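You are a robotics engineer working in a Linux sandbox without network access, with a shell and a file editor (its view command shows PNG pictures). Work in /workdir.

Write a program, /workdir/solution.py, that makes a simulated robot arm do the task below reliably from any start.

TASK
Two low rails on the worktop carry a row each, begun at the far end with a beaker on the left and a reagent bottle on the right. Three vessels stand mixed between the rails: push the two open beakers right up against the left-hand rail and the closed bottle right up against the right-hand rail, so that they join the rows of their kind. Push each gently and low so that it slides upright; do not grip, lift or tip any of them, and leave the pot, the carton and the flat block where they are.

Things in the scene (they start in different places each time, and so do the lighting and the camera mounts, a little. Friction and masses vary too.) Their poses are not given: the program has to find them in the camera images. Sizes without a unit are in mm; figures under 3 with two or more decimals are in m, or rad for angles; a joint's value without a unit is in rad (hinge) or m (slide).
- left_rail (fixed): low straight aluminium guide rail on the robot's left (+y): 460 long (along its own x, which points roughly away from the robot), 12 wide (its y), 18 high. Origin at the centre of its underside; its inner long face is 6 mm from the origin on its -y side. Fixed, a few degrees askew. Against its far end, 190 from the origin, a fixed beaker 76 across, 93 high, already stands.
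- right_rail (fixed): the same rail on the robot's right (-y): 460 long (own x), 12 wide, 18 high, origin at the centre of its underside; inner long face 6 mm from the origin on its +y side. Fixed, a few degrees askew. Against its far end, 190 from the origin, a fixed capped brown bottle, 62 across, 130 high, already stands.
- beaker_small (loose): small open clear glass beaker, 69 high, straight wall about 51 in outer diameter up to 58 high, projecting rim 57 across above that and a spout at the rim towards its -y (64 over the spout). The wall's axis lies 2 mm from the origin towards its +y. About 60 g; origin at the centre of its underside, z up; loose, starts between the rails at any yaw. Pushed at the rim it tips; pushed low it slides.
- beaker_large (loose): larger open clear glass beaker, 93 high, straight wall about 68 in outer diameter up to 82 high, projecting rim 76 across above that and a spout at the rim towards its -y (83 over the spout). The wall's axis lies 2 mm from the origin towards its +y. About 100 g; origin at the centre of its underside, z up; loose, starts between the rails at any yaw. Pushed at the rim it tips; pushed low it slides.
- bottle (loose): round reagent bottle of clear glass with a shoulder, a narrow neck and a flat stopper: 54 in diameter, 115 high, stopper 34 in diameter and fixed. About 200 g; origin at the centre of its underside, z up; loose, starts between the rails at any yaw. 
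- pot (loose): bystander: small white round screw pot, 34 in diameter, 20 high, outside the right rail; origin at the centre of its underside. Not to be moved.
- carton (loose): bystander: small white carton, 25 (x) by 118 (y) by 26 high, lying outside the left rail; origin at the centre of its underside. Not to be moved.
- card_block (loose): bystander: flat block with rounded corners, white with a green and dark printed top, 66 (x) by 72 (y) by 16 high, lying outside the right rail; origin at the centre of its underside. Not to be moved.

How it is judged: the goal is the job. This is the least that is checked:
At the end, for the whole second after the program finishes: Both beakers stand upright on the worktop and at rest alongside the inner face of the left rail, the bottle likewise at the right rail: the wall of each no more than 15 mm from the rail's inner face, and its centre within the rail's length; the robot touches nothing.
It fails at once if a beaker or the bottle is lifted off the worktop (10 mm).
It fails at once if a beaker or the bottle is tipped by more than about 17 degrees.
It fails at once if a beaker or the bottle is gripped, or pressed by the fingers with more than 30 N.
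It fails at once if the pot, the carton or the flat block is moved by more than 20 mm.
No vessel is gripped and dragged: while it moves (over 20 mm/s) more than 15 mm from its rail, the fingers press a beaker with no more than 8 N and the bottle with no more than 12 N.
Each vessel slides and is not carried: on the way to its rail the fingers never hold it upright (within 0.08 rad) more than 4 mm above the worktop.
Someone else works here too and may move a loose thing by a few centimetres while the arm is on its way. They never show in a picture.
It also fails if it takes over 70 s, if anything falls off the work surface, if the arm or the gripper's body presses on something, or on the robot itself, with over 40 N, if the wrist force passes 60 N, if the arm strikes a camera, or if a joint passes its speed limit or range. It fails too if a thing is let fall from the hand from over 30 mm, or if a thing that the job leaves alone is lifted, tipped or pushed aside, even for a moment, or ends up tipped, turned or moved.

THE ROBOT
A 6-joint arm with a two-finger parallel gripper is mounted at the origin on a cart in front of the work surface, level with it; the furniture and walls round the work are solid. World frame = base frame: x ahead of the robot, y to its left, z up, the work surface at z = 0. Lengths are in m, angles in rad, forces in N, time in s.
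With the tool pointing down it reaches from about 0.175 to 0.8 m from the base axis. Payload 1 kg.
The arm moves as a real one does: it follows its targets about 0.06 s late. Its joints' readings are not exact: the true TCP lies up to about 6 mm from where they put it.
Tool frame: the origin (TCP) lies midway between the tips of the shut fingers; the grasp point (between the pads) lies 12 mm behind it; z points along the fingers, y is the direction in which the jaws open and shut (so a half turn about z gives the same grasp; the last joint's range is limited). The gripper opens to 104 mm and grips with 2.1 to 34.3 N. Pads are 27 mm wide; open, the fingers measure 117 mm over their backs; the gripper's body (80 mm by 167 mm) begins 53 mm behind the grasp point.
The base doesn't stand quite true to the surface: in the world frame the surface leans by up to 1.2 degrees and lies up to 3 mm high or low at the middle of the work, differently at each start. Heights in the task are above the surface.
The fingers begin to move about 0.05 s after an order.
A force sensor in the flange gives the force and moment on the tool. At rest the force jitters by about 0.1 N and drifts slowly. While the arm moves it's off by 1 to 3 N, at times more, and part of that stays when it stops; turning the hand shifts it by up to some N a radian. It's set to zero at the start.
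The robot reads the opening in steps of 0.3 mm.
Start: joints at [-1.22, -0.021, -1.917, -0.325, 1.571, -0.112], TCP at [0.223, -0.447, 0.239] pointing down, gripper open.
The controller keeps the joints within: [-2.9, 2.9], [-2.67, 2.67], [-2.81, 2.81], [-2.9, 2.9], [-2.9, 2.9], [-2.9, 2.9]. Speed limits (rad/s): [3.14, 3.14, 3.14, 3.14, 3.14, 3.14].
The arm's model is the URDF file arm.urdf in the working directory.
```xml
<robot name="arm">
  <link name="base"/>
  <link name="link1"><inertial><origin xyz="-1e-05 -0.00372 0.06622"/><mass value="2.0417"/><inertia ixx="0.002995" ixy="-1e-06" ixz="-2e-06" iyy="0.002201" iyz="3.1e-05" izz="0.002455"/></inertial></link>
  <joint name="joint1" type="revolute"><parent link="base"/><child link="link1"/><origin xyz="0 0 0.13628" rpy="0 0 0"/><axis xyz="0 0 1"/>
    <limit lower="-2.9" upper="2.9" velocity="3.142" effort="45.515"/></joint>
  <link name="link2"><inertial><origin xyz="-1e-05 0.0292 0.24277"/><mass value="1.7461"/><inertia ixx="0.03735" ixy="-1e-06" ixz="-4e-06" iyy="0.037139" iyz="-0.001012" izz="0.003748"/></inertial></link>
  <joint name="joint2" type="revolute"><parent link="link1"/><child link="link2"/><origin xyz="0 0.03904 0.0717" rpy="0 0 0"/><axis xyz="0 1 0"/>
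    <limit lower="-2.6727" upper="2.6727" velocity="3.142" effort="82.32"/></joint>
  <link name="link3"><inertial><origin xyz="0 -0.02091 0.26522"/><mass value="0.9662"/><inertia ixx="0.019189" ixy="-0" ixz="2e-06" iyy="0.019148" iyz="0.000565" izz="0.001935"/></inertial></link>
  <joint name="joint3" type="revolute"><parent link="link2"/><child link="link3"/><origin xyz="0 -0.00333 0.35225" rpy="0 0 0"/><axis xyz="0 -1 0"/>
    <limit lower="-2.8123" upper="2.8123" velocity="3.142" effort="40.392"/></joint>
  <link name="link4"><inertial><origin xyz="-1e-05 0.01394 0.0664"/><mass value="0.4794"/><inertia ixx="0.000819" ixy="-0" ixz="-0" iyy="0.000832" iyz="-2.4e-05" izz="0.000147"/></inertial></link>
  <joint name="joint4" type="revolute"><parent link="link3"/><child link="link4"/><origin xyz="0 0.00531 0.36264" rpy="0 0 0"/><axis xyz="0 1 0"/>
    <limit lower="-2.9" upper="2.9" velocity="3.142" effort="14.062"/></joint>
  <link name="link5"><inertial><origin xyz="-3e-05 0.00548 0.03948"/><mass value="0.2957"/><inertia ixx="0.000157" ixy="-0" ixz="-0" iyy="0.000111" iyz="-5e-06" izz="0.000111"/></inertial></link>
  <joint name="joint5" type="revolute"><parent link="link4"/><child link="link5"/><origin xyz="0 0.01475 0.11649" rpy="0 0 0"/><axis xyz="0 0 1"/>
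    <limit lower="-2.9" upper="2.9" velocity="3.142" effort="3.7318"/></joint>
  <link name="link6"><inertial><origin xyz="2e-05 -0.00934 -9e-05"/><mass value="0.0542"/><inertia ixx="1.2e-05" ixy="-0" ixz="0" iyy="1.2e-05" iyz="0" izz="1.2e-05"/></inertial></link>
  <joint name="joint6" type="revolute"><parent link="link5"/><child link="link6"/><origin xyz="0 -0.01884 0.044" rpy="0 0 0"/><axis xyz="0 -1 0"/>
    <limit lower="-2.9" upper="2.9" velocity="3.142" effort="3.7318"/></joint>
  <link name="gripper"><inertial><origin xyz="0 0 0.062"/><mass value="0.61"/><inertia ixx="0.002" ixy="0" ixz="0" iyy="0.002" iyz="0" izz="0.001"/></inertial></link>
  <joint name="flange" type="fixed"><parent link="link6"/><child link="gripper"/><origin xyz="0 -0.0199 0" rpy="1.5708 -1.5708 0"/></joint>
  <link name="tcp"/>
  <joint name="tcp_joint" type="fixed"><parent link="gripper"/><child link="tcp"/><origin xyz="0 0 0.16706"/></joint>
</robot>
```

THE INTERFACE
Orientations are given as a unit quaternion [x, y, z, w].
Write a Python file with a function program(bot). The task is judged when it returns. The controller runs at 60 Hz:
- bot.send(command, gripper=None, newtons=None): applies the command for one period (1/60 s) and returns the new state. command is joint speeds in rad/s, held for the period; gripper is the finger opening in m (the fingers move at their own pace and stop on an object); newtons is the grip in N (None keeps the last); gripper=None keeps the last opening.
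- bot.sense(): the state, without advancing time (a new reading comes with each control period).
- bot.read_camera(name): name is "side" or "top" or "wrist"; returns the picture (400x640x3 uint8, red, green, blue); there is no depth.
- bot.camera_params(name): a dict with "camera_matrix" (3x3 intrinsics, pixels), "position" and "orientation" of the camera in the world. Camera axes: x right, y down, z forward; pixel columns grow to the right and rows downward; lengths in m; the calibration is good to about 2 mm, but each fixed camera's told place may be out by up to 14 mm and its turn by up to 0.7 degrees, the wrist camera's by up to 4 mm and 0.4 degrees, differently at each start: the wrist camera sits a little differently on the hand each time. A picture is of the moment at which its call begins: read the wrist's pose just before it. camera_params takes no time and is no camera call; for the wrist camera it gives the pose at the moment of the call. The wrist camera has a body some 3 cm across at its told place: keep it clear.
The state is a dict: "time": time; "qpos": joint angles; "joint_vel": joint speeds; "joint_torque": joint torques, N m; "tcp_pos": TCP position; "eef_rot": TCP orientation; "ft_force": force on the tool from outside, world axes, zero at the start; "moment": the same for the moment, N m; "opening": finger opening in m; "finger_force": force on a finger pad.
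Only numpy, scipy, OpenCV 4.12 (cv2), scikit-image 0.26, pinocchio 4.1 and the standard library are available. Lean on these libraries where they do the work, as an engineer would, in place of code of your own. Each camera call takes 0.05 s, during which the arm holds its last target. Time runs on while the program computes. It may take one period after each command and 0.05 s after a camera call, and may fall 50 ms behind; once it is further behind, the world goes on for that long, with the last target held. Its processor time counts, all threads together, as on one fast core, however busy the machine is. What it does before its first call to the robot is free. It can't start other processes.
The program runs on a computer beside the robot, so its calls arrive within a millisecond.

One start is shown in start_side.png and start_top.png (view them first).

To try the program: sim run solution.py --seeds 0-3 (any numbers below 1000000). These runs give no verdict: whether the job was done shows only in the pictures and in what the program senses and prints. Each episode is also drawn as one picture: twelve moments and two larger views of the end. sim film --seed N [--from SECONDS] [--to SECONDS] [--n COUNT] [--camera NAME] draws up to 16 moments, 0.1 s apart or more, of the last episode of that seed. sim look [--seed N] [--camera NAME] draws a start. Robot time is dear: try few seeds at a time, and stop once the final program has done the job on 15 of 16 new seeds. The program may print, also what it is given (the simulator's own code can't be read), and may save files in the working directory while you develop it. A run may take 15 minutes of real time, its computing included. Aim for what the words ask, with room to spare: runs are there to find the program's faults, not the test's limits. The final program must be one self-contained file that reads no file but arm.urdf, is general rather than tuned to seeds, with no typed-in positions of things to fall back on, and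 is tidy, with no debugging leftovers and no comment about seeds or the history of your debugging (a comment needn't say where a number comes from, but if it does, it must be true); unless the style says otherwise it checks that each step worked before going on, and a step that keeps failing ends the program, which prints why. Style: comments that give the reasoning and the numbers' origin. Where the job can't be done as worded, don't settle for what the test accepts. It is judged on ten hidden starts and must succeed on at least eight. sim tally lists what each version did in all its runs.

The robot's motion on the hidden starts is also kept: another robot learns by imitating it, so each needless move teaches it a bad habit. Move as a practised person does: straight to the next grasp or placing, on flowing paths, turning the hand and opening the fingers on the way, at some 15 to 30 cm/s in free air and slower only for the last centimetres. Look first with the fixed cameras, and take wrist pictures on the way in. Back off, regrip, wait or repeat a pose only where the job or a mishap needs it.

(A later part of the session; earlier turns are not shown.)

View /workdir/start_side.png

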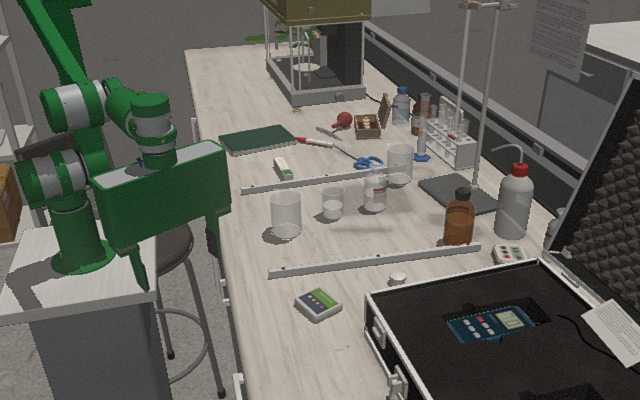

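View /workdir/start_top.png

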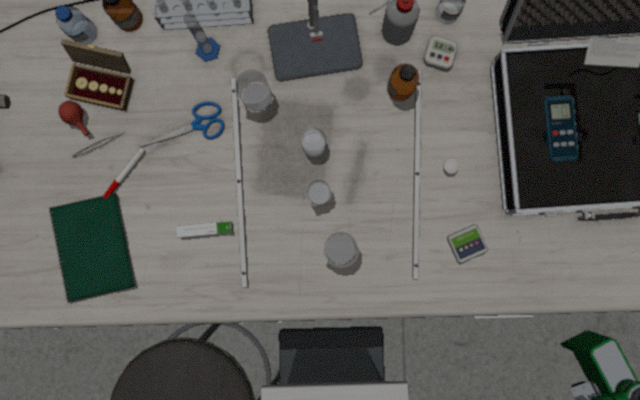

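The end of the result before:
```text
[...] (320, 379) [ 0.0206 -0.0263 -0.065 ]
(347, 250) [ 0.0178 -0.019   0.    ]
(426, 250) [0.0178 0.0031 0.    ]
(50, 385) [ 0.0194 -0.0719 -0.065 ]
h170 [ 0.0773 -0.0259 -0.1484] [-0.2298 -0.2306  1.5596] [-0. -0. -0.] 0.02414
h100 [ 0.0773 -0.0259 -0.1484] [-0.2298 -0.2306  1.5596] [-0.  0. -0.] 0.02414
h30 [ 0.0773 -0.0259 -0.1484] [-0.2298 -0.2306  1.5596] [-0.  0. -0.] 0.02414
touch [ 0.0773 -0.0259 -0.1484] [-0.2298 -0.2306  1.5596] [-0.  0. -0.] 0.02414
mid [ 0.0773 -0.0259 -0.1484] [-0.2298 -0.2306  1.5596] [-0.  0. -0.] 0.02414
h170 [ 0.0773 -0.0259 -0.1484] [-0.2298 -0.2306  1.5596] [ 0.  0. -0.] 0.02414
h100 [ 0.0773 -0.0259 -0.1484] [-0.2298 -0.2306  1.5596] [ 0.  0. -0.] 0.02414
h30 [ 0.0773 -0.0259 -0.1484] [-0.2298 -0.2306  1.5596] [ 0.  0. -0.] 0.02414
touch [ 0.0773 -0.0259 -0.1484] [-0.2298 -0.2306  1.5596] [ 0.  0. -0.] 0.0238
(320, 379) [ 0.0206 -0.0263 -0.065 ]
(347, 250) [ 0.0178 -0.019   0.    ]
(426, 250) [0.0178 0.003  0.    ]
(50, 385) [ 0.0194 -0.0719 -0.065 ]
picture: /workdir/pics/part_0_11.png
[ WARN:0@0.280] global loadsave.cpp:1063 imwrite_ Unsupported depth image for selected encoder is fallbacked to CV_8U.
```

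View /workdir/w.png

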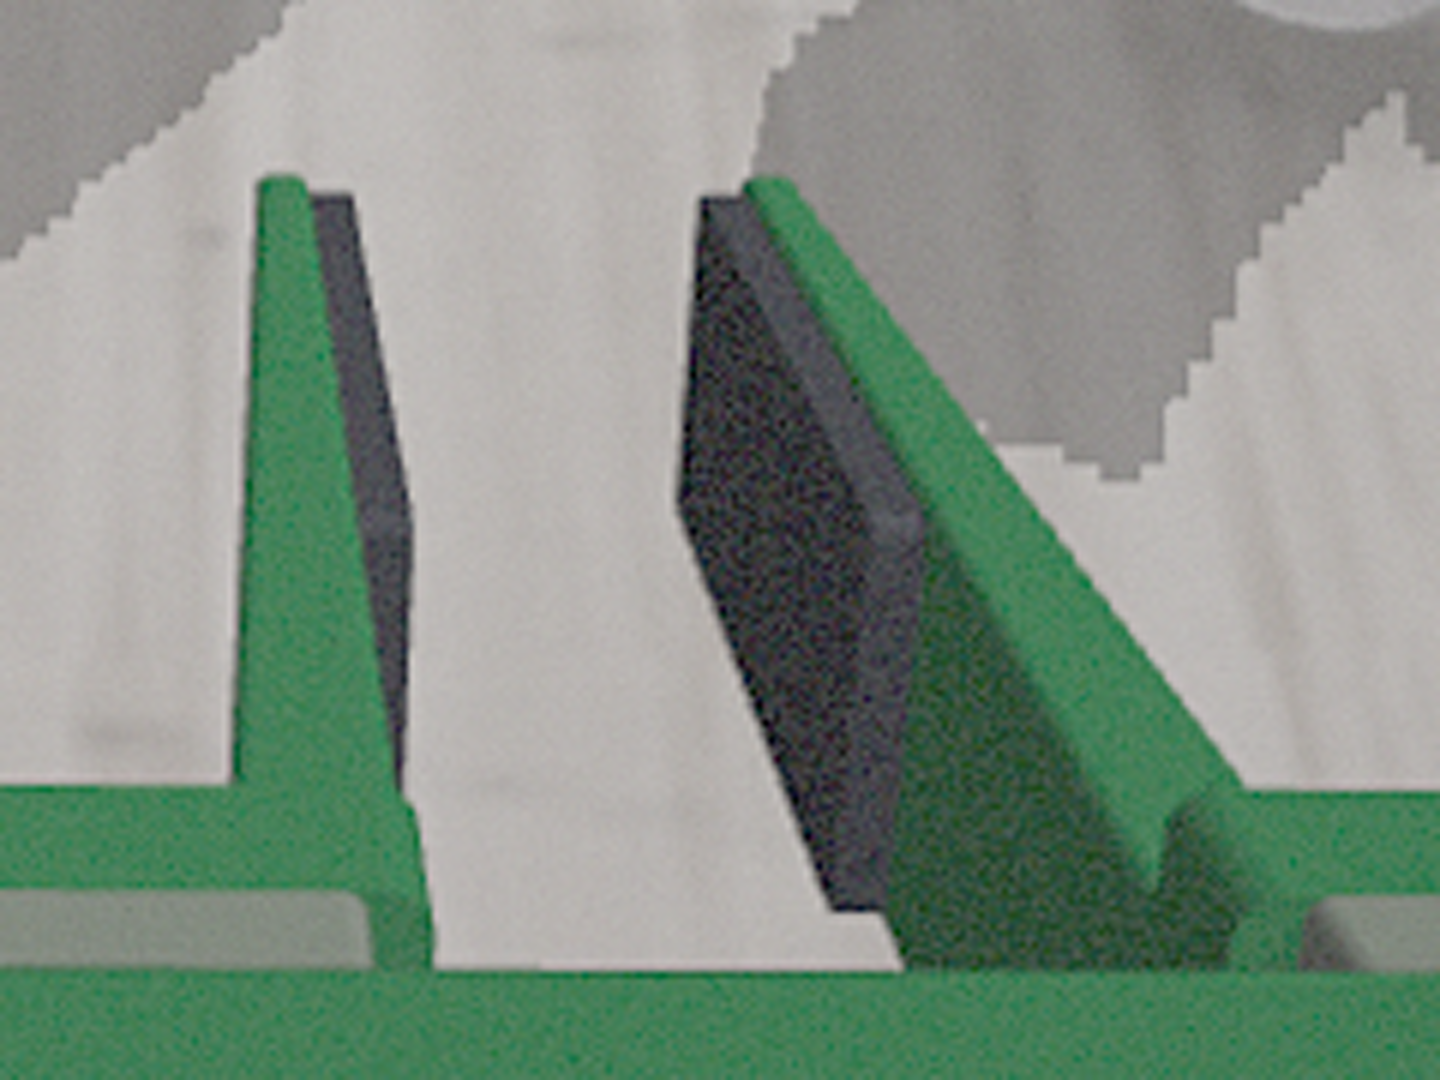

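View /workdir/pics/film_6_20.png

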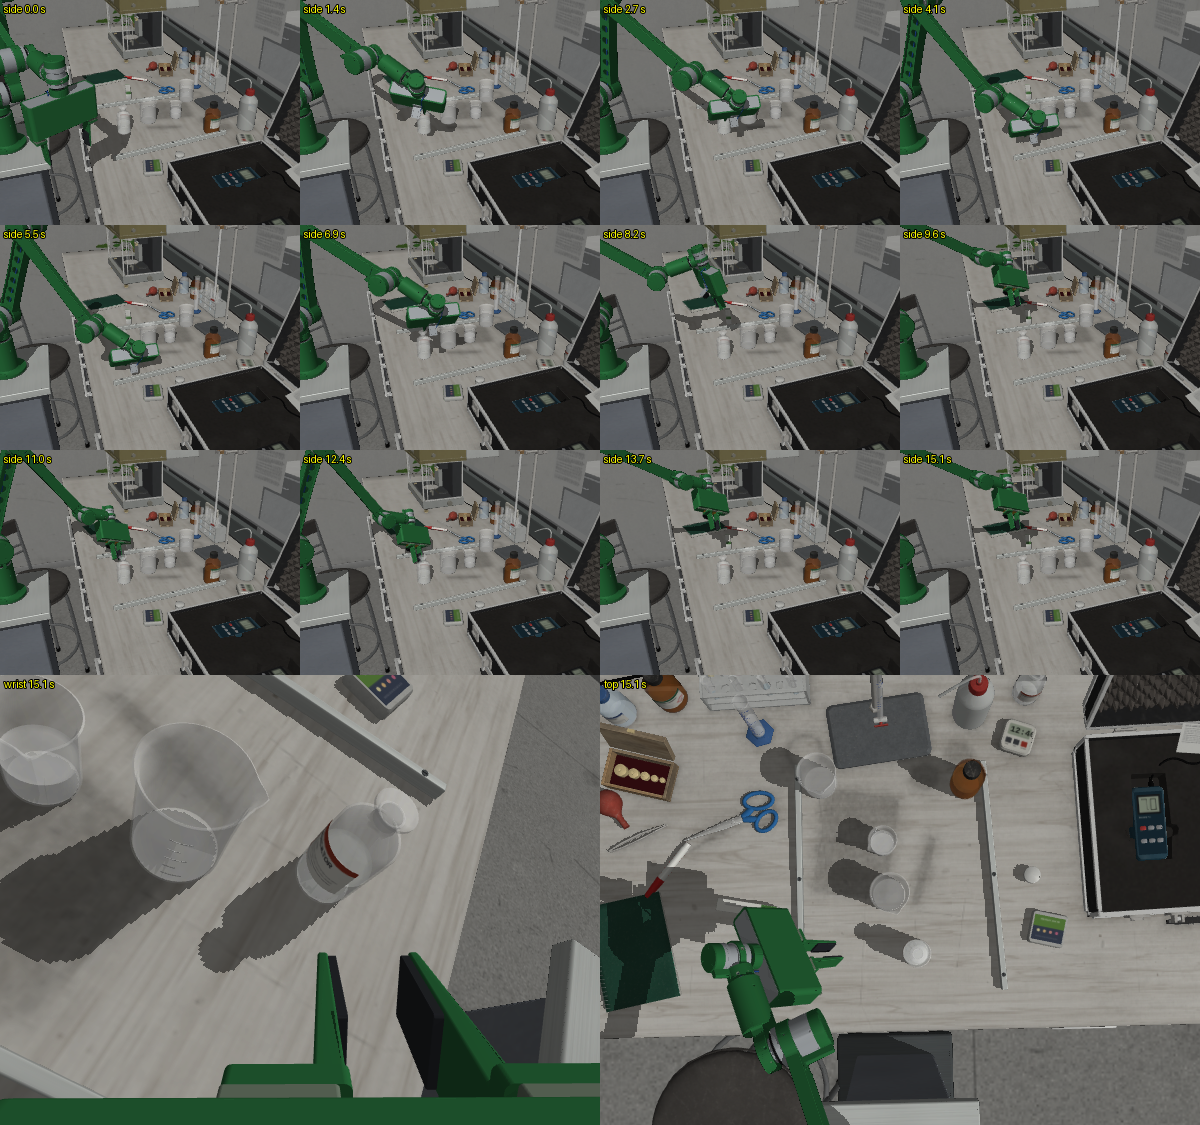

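```bash
cd /workdir; cat > percep.py <<'E'
import itertools
import cv2
import numpy as np
import pinocchio as pin
from scipy.spatial.transform import Rotation

RAIL_HALF, RAIL_HALF_WIDTH, RAIL_HEIGHT = 0.230, 0.006, 0.018
SCREWS = np.array([-0.2, 0.0, 0.2])
LEFT, RIGHT = 1, -1
MODEL = pin.buildModelFromUrdf("arm.urdf"); DATA = MODEL.createData(); TCP = MODEL.getFrameId("tcp")

def unit(angle):
    return np.stack([np.cos(angle), np.sin(angle)], -1)

def project(P, points):
    h = points @ P[:, :3].T + P[:, 3]
    return h[..., :2] / np.maximum(h[..., 2:], 1e-3)

class Picture:
    def __init__(self, name, params, image, q):
        self.name, self.K = name, params["camera_matrix"]
        self.pose = pin.XYZQUATToSE3(np.r_[params["position"], params["orientation"]])
        self.jacobian = np.zeros((6, 6))
        if name == "wrist":
            J = pin.computeFrameJacobian(MODEL, DATA, q, TCP, pin.WORLD)
            self.jacobian = self.pose.toActionMatrixInverse() @ J
        rgb = cv2.GaussianBlur(np.float32(image), (0, 0), 0.7)
        r, g, b = cv2.split(rgb)
        self.grey = (r + g + b) / 3
        robot = np.uint8(g > 1.35 * np.maximum(r, b) + 3)
        self.free = cv2.dilate(robot, np.ones((7, 7), np.uint8)) == 0
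        gx = cv2.Sobel(self.grey, cv2.CV_32F, 1, 0, scale=1 / 8)
        gy = cv2.Sobel(self.grey, cv2.CV_32F, 0, 1, scale=1 / 8)
        gain = self.free / (gx * gx + gy * gy + np.float32(EDGE_SOFT ** 2))
        self.edges = cv2.merge([(gx * gx - gy * gy) * gain, 2 * gx * gy * gain])
        self.sharp = cv2.GaussianBlur(self.edges, (0, 0), 0.7)
        self.broad = cv2.GaussianBlur(self.edges, (0, 0), 1.6 if name == "wrist" else 0.9)
EDGE_SOFT = 2.0

def sample(image, pixels):
    flat = np.float32(pixels).reshape(-1, pixels.shape[-2], 2)
    out = cv2.remap(image, flat, None, cv2.INTER_LINEAR)
    return out.reshape(pixels.shape[:-1] + image.shape[2:])

class Site:
    RAIL = {LEFT: slice(0, 3), RIGHT: slice(3, 6)}
    PLANE = slice(6, 9)
    CAMERA = {"top": slice(9, 15), "side": slice(15, 21), "wrist": slice(21, 27)}
    JOINTS = slice(27, 33)
    def __init__(self):
        self.x = np.zeros(33)
        fixed = [0.008] * 3 + [0.006] * 3
        self.cov = np.diag(np.square([0.05, 0.05, 0.1] * 2 + [0.002, 0.01, 0.01] + fixed * 2
                                     + [0.002] * 3 + [0.004] * 3 + [0.003] * 6))
    def height(self, xy):
        z, a, b = self.x[self.PLANE]
        return z + a * (xy[0] - 0.55) + b * xy[1]
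    def camera(self, pic, x=None):
        x = self.x if x is None else x
        z, a, b = x[self.PLANE]
        table = np.array([[1, 0, -a, 0], [0, 1, -b, 0], [a, b, 1, z - 0.55 * a], [0, 0, 0, 1]])
        pose = pic.pose * pin.exp6(x[self.CAMERA[pic.name]] + pic.jacobian @ x[self.JOINTS])
        return pic.K @ (pose.inverse().homogeneous @ table)[:3]
    def screws(self, x=None):
        rails = (self.x if x is None else x)[:6].reshape(2, 3)
        xy = rails[:, None, :2] + SCREWS[:, None] * unit(rails[:, 2])[:, None]
        return np.c_[xy.reshape(6, 2), np.full(6, RAIL_HEIGHT)]
    def spots(self, pic, corner, size, step=0.001):
        """darkness map, indexed [ix, iy]"""
        P = self.camera(pic)
        H = P @ np.array([[0, step, corner[0]], [step, 0, corner[1]], [0, 0, RAIL_HEIGHT], [0, 0, 1]])
        flags = cv2.INTER_LINEAR | cv2.WARP_INVERSE_MAP
        plan = cv2.warpPerspective(np.where(pic.free, pic.grey, 0), H, size[::-1], flags=flags)
        seen = cv2.erode(np.uint8(plan > 0), np.ones((9, 9), np.uint8))
        plan = cv2.GaussianBlur(np.log(plan + 10), (0, 0), 1.2)
        ring = np.zeros((13, 13), np.uint8); cv2.circle(ring, (6, 6), 6, 1)
        return np.clip(cv2.erode(plan, ring) - plan, 0, 0.3) * seen, plan, H
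    def find_rails(self, pic):
        corner, size = np.array([0.2, -0.35]), (750, 700)
        spots, plan, _ = self.spots(pic, corner, size)
        spots = cv2.GaussianBlur(cv2.dilate(spots, np.ones((3, 3))), (0, 0), 1)
        peaks = np.argwhere((spots > 0.04) & (spots == cv2.dilate(spots, np.ones((9, 9)))))
        across = np.abs(cv2.Sobel(plan, cv2.CV_32F, 1, 0, scale=1 / 8))
        across = cv2.dilate(np.minimum(across, 0.02) / 0.02, np.ones((1, 3)))
        yaws = np.radians(np.arange(-10, 10.1, 0.25))
        along, normal = unit(yaws)[:, None], unit(yaws + np.pi / 2)[:, None]
        centres = peaks[:, None, None]
        marks = sample(spots, (centres + 1000 * SCREWS[:, None] * along)[..., ::-1])
        line = centres + 1000 * np.linspace(-RAIL_HALF, RAIL_HALF, 24)[:, None] * along
        sides = [sample(across, (line + s * 6 * normal)[..., ::-1]).mean(-1) for s in (1, -1)]
        score = np.sqrt(marks / 0.3).sum(-1) + 1.5 * sum(sides)
        out = []
        for side in (LEFT, RIGHT):
            mine = score * (side * (corner[1] + 0.001 * peaks[:, 1:]) > 0.08)
            i, j = np.unravel_index(mine.argmax(), mine.shape)
            self.x[self.RAIL[side]] = *(corner + 0.001 * peaks[i]), yaws[j]
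            other = mine[np.linalg.norm(peaks - peaks[i], axis=1) > 10].max()
            out += [mine[i, j], other]
        return out
    def register(self, pic):
        screws = self.screws()
        expected = project(self.camera(pic), screws)
        J = np.stack([project(self.camera(pic, self.x + d), self.screws(self.x + d)) - expected
                      for d in 1e-6 * np.eye(len(self.x))], -1) / 1e-6
        found = []
        for k, screw in enumerate(screws):
            if not (-60 < expected[k, 0] < 700 and -60 < expected[k, 1] < 460):
                continue
            spots, plan, H = self.spots(pic, screw[:2] - 0.06, (121, 121))
            n, labels = cv2.connectedComponents(np.uint8(spots > 0.05))
            for label in range(1, n):
                i, j = np.nonzero(labels == label)
                w = spots[i, j]
                h = H @ [np.average(j, weights=w), np.average(i, weights=w), 1]
                found.append((w.max(), k, h[:2] / h[2] - expected[k]))
        noise = {"top": 0.4, "side": 0.6, "wrist": 1.2}[pic.name] ** 2 * np.eye(2)
        def absorb(state, k, miss):
            dx, cov = state
            S = J[k] @ cov @ J[k].T + noise
            e = miss - J[k] @ dx
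            gain = cov @ J[k].T @ np.linalg.inv(S)
            return e @ np.linalg.solve(S, e), (dx + gain @ e, cov - gain @ J[k] @ cov)
        prior = np.zeros(len(self.x)), self.cov
        found = sorted((f for f in found if absorb(prior, *f[1:])[0] < 20), key=lambda f: -f[0])[:14]
        best = 0, prior, {}
        for first in found:
            state, used, score = prior, {}, 0
            for depth, k, miss in [first] + found:
                if k not in used:
                    chi2, new = absorb(state, k, miss)
                    if chi2 < 16:
                        state, used[k] = new, (round(chi2,1), round(float(depth),2))
                        score += np.sqrt(depth / 0.3) * (1 - chi2 / 32)
            if score > best[0]:
                best = score, state, used
        self.x, self.cov = self.x + best[1][0], best[1][1]
        return best[2]
E
cat > t1.py <<'E'
import pickle,glob,time
from percep import *
np.set_printoptions(precision=1,suppress=True,linewidth=200,legacy='1.25')
for f in sorted(glob.glob('data/c0_*')):
    d=pickle.load(open(f,'rb'));S=Site()
    P={n:Picture(n,d[n]['p'],np.mean(d[n]['im'][:2],0),d['s']['qpos']) for n in('top','side','wrist')}
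    t=time.time();print(np.round(S.find_rails(P['top']),2),time.time()-t)
    for n in P: t=time.time();print(n,S.register(P[n]),round(time.time()-t,3))
    print(S.x*1000)
for f in sorted(glob.glob('data/c1_*')):
    d=pickle.load(open(f,'rb'));S=Site();print(f)
    for i,p in enumerate(d['pics']):
        P=Picture(p['n'],p['p'],p['im'],p['s']['qpos'])
        if i==0:print(S.find_rails(P))
        if i<2 or p['n']=='wrist':
            print(p['n'],p['tag'],S.register(P),S.x[:9]*1000)
        if p['tag']=='touch' and p['n']=='wrist':
            pin.framesForwardKinematics(MODEL,DATA,p['s']['qpos']+S.x[S.JOINTS]);T=DATA.oMf[TCP]
            print('   TOUCH',1000*(T.translation[2]-S.height(T.translation)),T.rotation[2]*10,p['s']['tcp_pos']*1000)
    print(S.x[9:]*1000);print(np.sqrt(np.diag(S.cov))[6:]*1000)
E
python t1.py
```

```text
[3.7 2.9 4.  3. ] 0.008614778518676758
top {4: (0.0, 0.19), 3: (0.0, 0.13), 1: (0.0, 0.12), 0: (0.0, 0.07)} 0.004
side {4: (0.1, 0.3), 3: (2.8, 0.25)} 0.003
wrist {3: (0.8, 0.3)} 0.001
[ 593.3  180.9   17.5  594.  -191.7  -39.1   -0.2    6.2    1.    -4.3   -0.3    0.2    0.    -3.2   -1.7   -3.7   -5.4   -3.5    2.7   -1.6    3.1   -0.    -0.5    0.1    0.8    0.     0.5   -0.2
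   -0.     0.3   -0.4   -0.     0.3]
[2.8 2.4 4.4 3.2] 0.007628679275512695
top {4: (0.0, 0.17), 0: (1.2, 0.3), 5: (1.1, 0.13), 3: (4.0, 0.13)} 0.005
side {3: (0.4, 0.29), 4: (0.9, 0.22)} 0.003
wrist {3: (0.1, 0.3)} 0.001
[ 490.6  237.6 -115.7  604.9 -176.    27.4    0.3   -1.    -1.1   -0.8    2.1    6.2   -2.6   -1.2    0.8    2.1   -3.3   -1.8    2.5    1.6   -1.6    0.1   -0.1    0.1    0.2    0.2    0.1   -0.1
    0.     0.1   -0.1   -0.1    0. ]
[4.2 3.  3.5 2.1] 0.007659196853637695
top {0: (0.0, 0.16), 5: (2.4, 0.19), 1: (0.1, 0.13), 2: (2.9, 0.1)} 0.004
side {2: (9.2, 0.06), 3: (0.4, 0.3), 4: (8.0, 0.3)} 0.004
wrist {3: (7.8, 0.3)} 0.001
[ 551.2  230.    48.5  604.4 -196.   -68.    -0.8    0.8  -20.    -6.6   19.9    0.6  -14.9   -6.2    0.3   -0.3   -3.2   -7.9    9.     0.9    2.5   -1.2   -0.5   -0.6    0.6   -2.6    1.1    0.5
   -0.6    1.    -0.5    1.5    0.8]
[2.1 1.4 3.5 2.9] 0.006514310836791992
top {5: (2.4, 0.2), 2: (1.9, 0.07)} 0.004
side {0: (4.2, 0.07), 5: (2.1, 0.15), 3: (3.5, 0.07)} 0.006
wrist {} 0.001
[ 590.4  240.7   50.8  694.3 -215.5 -135.    -0.5  -10.3    4.3   -4.1   -9.4   -1.     7.4   -3.    -1.8   -9.2   -2.9   -9.1    1.7   -3.2   -1.9    0.     0.     0.     0.     0.     0.     0.
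    0.     0.     0.     0.     0. ]
data/c1_4.pkl
[1.6155027, 1.5901589, 2.6984372, 2.654668]
top start {4: (0.0, 0.09), 1: (0.0, 0.06)} [ 880.3  276.7  100.4  378.7 -170.5  -65.4   -0.     0.     0. ]
side start {5: (1.9, 0.2), 4: (0.1, 0.22), 2: (9.4, 0.06)} [ 889.2  281.7  317.6  391.8 -167.5  -32.3    0.5   -4.3   -7.5]
wrist h170 {0: (9.5, 0.08)} [ 906.1  293.3  278.3  406.2 -158.1  -42.     1.5   -0.3   -2.8]
wrist h100 {} [ 906.1  293.3  278.3  406.2 -158.1  -42.     1.5   -0.3   -2.8]
wrist h30 {} [ 906.1  293.3  278.3  406.2 -158.1  -42.     1.5   -0.3   -2.8]
wrist touch {} [ 906.1  293.3  278.3  406.2 -158.1  -42.     1.5   -0.3   -2.8]
   TOUCH 5.167166401809028 [ 7.1 -0.  -7.1] [ 451.  -101.6    8.3]
wrist mid {} [ 906.1  293.3  278.3  406.2 -158.1  -42.     1.5   -0.3   -2.8]
wrist h170 {4: (1.5, 0.3)} [ 901.2  293.4  290.3  400.7 -158.2  -40.2    2.1   -1.7   -3.4]
wrist h100 {4: (0.7, 0.3), 3: (0.9, 0.06)} [ 901.8  294.7  297.7  400.9 -157.3  -32.2    2.    -6.1   -0.5]
wrist h30 {4: (4.7, 0.3)} [ 903.3  294.1  288.5  402.1 -158.4  -35.4    1.2   -7.8    1.7]
wrist touch {4: (2.1, 0.11)} [ 903.5  293.8  284.9  402.2 -159.   -35.8    0.9   -8.8    3.3]
   TOUCH 11.758912873932687 [ 6.   3.9 -7. ] [451.8  99.4  13.2]
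[ -5.8 -11.2  -2.2   8.7  -5.1  -6.4  -2.8   2.1   1.2   2.3   6.7   4.7  -1.5   0.9   0.4  -2.5  -7.4   1.2   0.1  -0.3  -0.8  -2.1  -4.4   1.5]
[1.7 5.4 7.3 5.9 5.8 7.1 4.3 4.4 4.2 5.2 5.4 6.2 4.1 4.3 5.2 1.8 1.8 1.8 3.5 3.3 3.8 2.9 2.8 2.9 2.8 2.5 2.9]
data/c1_5.pkl
[2.539474, 2.4598393, 1.9731371, 1.5908548]
top start {0: (2.1, 0.22), 4: (2.6, 0.21), 1: (9.1, 0.15)} [ 349.6  136.8   -4.6  854.6 -215.4  174.5   -0.9    9.6   -4.4]
side start {5: (5.4, 0.11), 1: (6.4, 0.13), 2: (7.4, 0.08)} [ 370.2  156.3    0.1  874.7 -195.7  282.8   -1.    13.1   -3.7]
wrist h170 {2: (15.0, 0.3), 1: (1.2, 0.3)} [ 390.2  178.3    2.7  895.3 -174.1  239.4   -0.3   16.9   -3.1]
wrist h100 {} [ 390.2  178.3    2.7  895.3 -174.1  239.4   -0.3   16.9   -3.1]
wrist h30 {} [ 390.2  178.3    2.7  895.3 -174.1  239.4   -0.3   16.9   -3.1]
wrist touch {} [ 390.2  178.3    2.7  895.3 -174.1  239.4   -0.3   16.9   -3.1]
   TOUCH 12.940241002577904 [ 7.   0.  -7.1] [ 452.4 -102.8   12.2]
wrist mid {2: (7.8, 0.28), 1: (0.4, 0.28)} [ 394.   183.5    2.3  898.9 -169.1  227.4   -0.7   18.2   -3.9]
wrist h170 {2: (5.8, 0.3)} [ 396.   185.9    5.9  901.9 -166.5  228.1   -0.5   15.5   -4.9]
wrist h100 {} [ 396.   185.9    5.9  901.9 -166.5  228.1   -0.5   15.5   -4.9]
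wrist h30 {} [ 396.   185.9    5.9  901.9 -166.5  228.1   -0.5   15.5   -4.9]
wrist touch {} [ 396.   185.9    5.9  901.9 -166.5  228.1   -0.5   15.5   -4.9]
   TOUCH 15.65389197834618 [ 5.9  3.9 -7. ] [453.6  99.9  15.7]
[-26.1 -22.8 -14.5  14.7 -21.8  -0.6   0.8  -3.3  -2.6   2.7   0.7   3.6   1.6  -0.9   2.2   1.1   2.6   0.5  -1.7   1.9  -4.1   2.1   2.6   0.1]
[1.6 6.7 8.3 5.8 5.8 5.9 4.2 4.3 5.2 6.  5.8 6.6 4.1 4.1 4.7 1.3 1.3 1.7 3.1 3.2 3.7 2.9 2.8 2.6 2.7 1.9 2.9]
data/c1_6.pkl
[3.8724332, 2.825047, 2.8368828, 2.3234208]
top start {0: (0.0, 0.16), 1: (1.0, 0.15), 4: (0.0, 0.09), 2: (2.6, 0.09), 5: (4.5, 0.07)} [ 593.2  213.5  -37.8  601.2 -153.1  179.7    0.6    4.    -0.8]
side start {4: (0.4, 0.22), 0: (1.8, 0.07), 1: (0.4, 0.06)} [ 595.2  205.8  -35.3  604.9 -161.4  183.1    0.6    5.7    5.8]
wrist h170 {0: (3.8, 0.3), 1: (2.8, 0.3)} [ 592.7  190.7  -35.5  602.2 -176.3  182.9    0.8    9.8    2.1]
wrist h100 {} [ 592.7  190.7  -35.5  602.2 -176.3  182.9    0.8    9.8    2.1]
wrist h30 {} [ 592.7  190.7  -35.5  602.2 -176.3  182.9    0.8    9.8    2.1]
wrist touch {} [ 592.7  190.7  -35.5  602.2 -176.3  182.9    0.8    9.8    2.1]
   TOUCH 11.443963575672994 [ 7.1  0.1 -7.1] [ 452.6 -103.1   11.8]
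wrist mid {1: (2.3, 0.16), 0: (0.5, 0.3), 4: (5.0, 0.3)} [ 592.5  190.3  -36.5  601.8 -178.   185.4    1.7   12.    -2.7]
wrist h170 {1: (2.2, 0.3)} [ 594.7  190.5  -36.2  603.7 -177.8  184.9    2.2   11.9   -0.9]
wrist h100 {} [ 594.7  190.5  -36.2  603.7 -177.8  184.9    2.2   11.9   -0.9]
wrist h30 {} [ 594.7  190.5  -36.2  603.7 -177.8  184.9    2.2   11.9   -0.9]
wrist touch {} [ 594.7  190.5  -36.2  603.7 -177.8  184.9    2.2   11.9   -0.9]
   TOUCH 13.747766712567513 [ 5.9  3.9 -7. ] [454.  100.2  18.1]
[11.7 -0.3  4.  -0.9  8.3 -1.3  0.5  3.8  0.  -4.6  0.7 -1.2  1.9 -0.7  2.3  0.5  0.8  1.2  0.6  3.3 -3.8  2.2  4.4  0.8]
[1.5 6.8 5.3 5.7 5.7 3.6 4.1 4.2 3.9 5.4 5.5 6.6 3.9 3.8 5.  1.3 1.3 1.6 3.1 3.  3.5 2.8 2.7 2.5 2.7 1.8 2.8]
```

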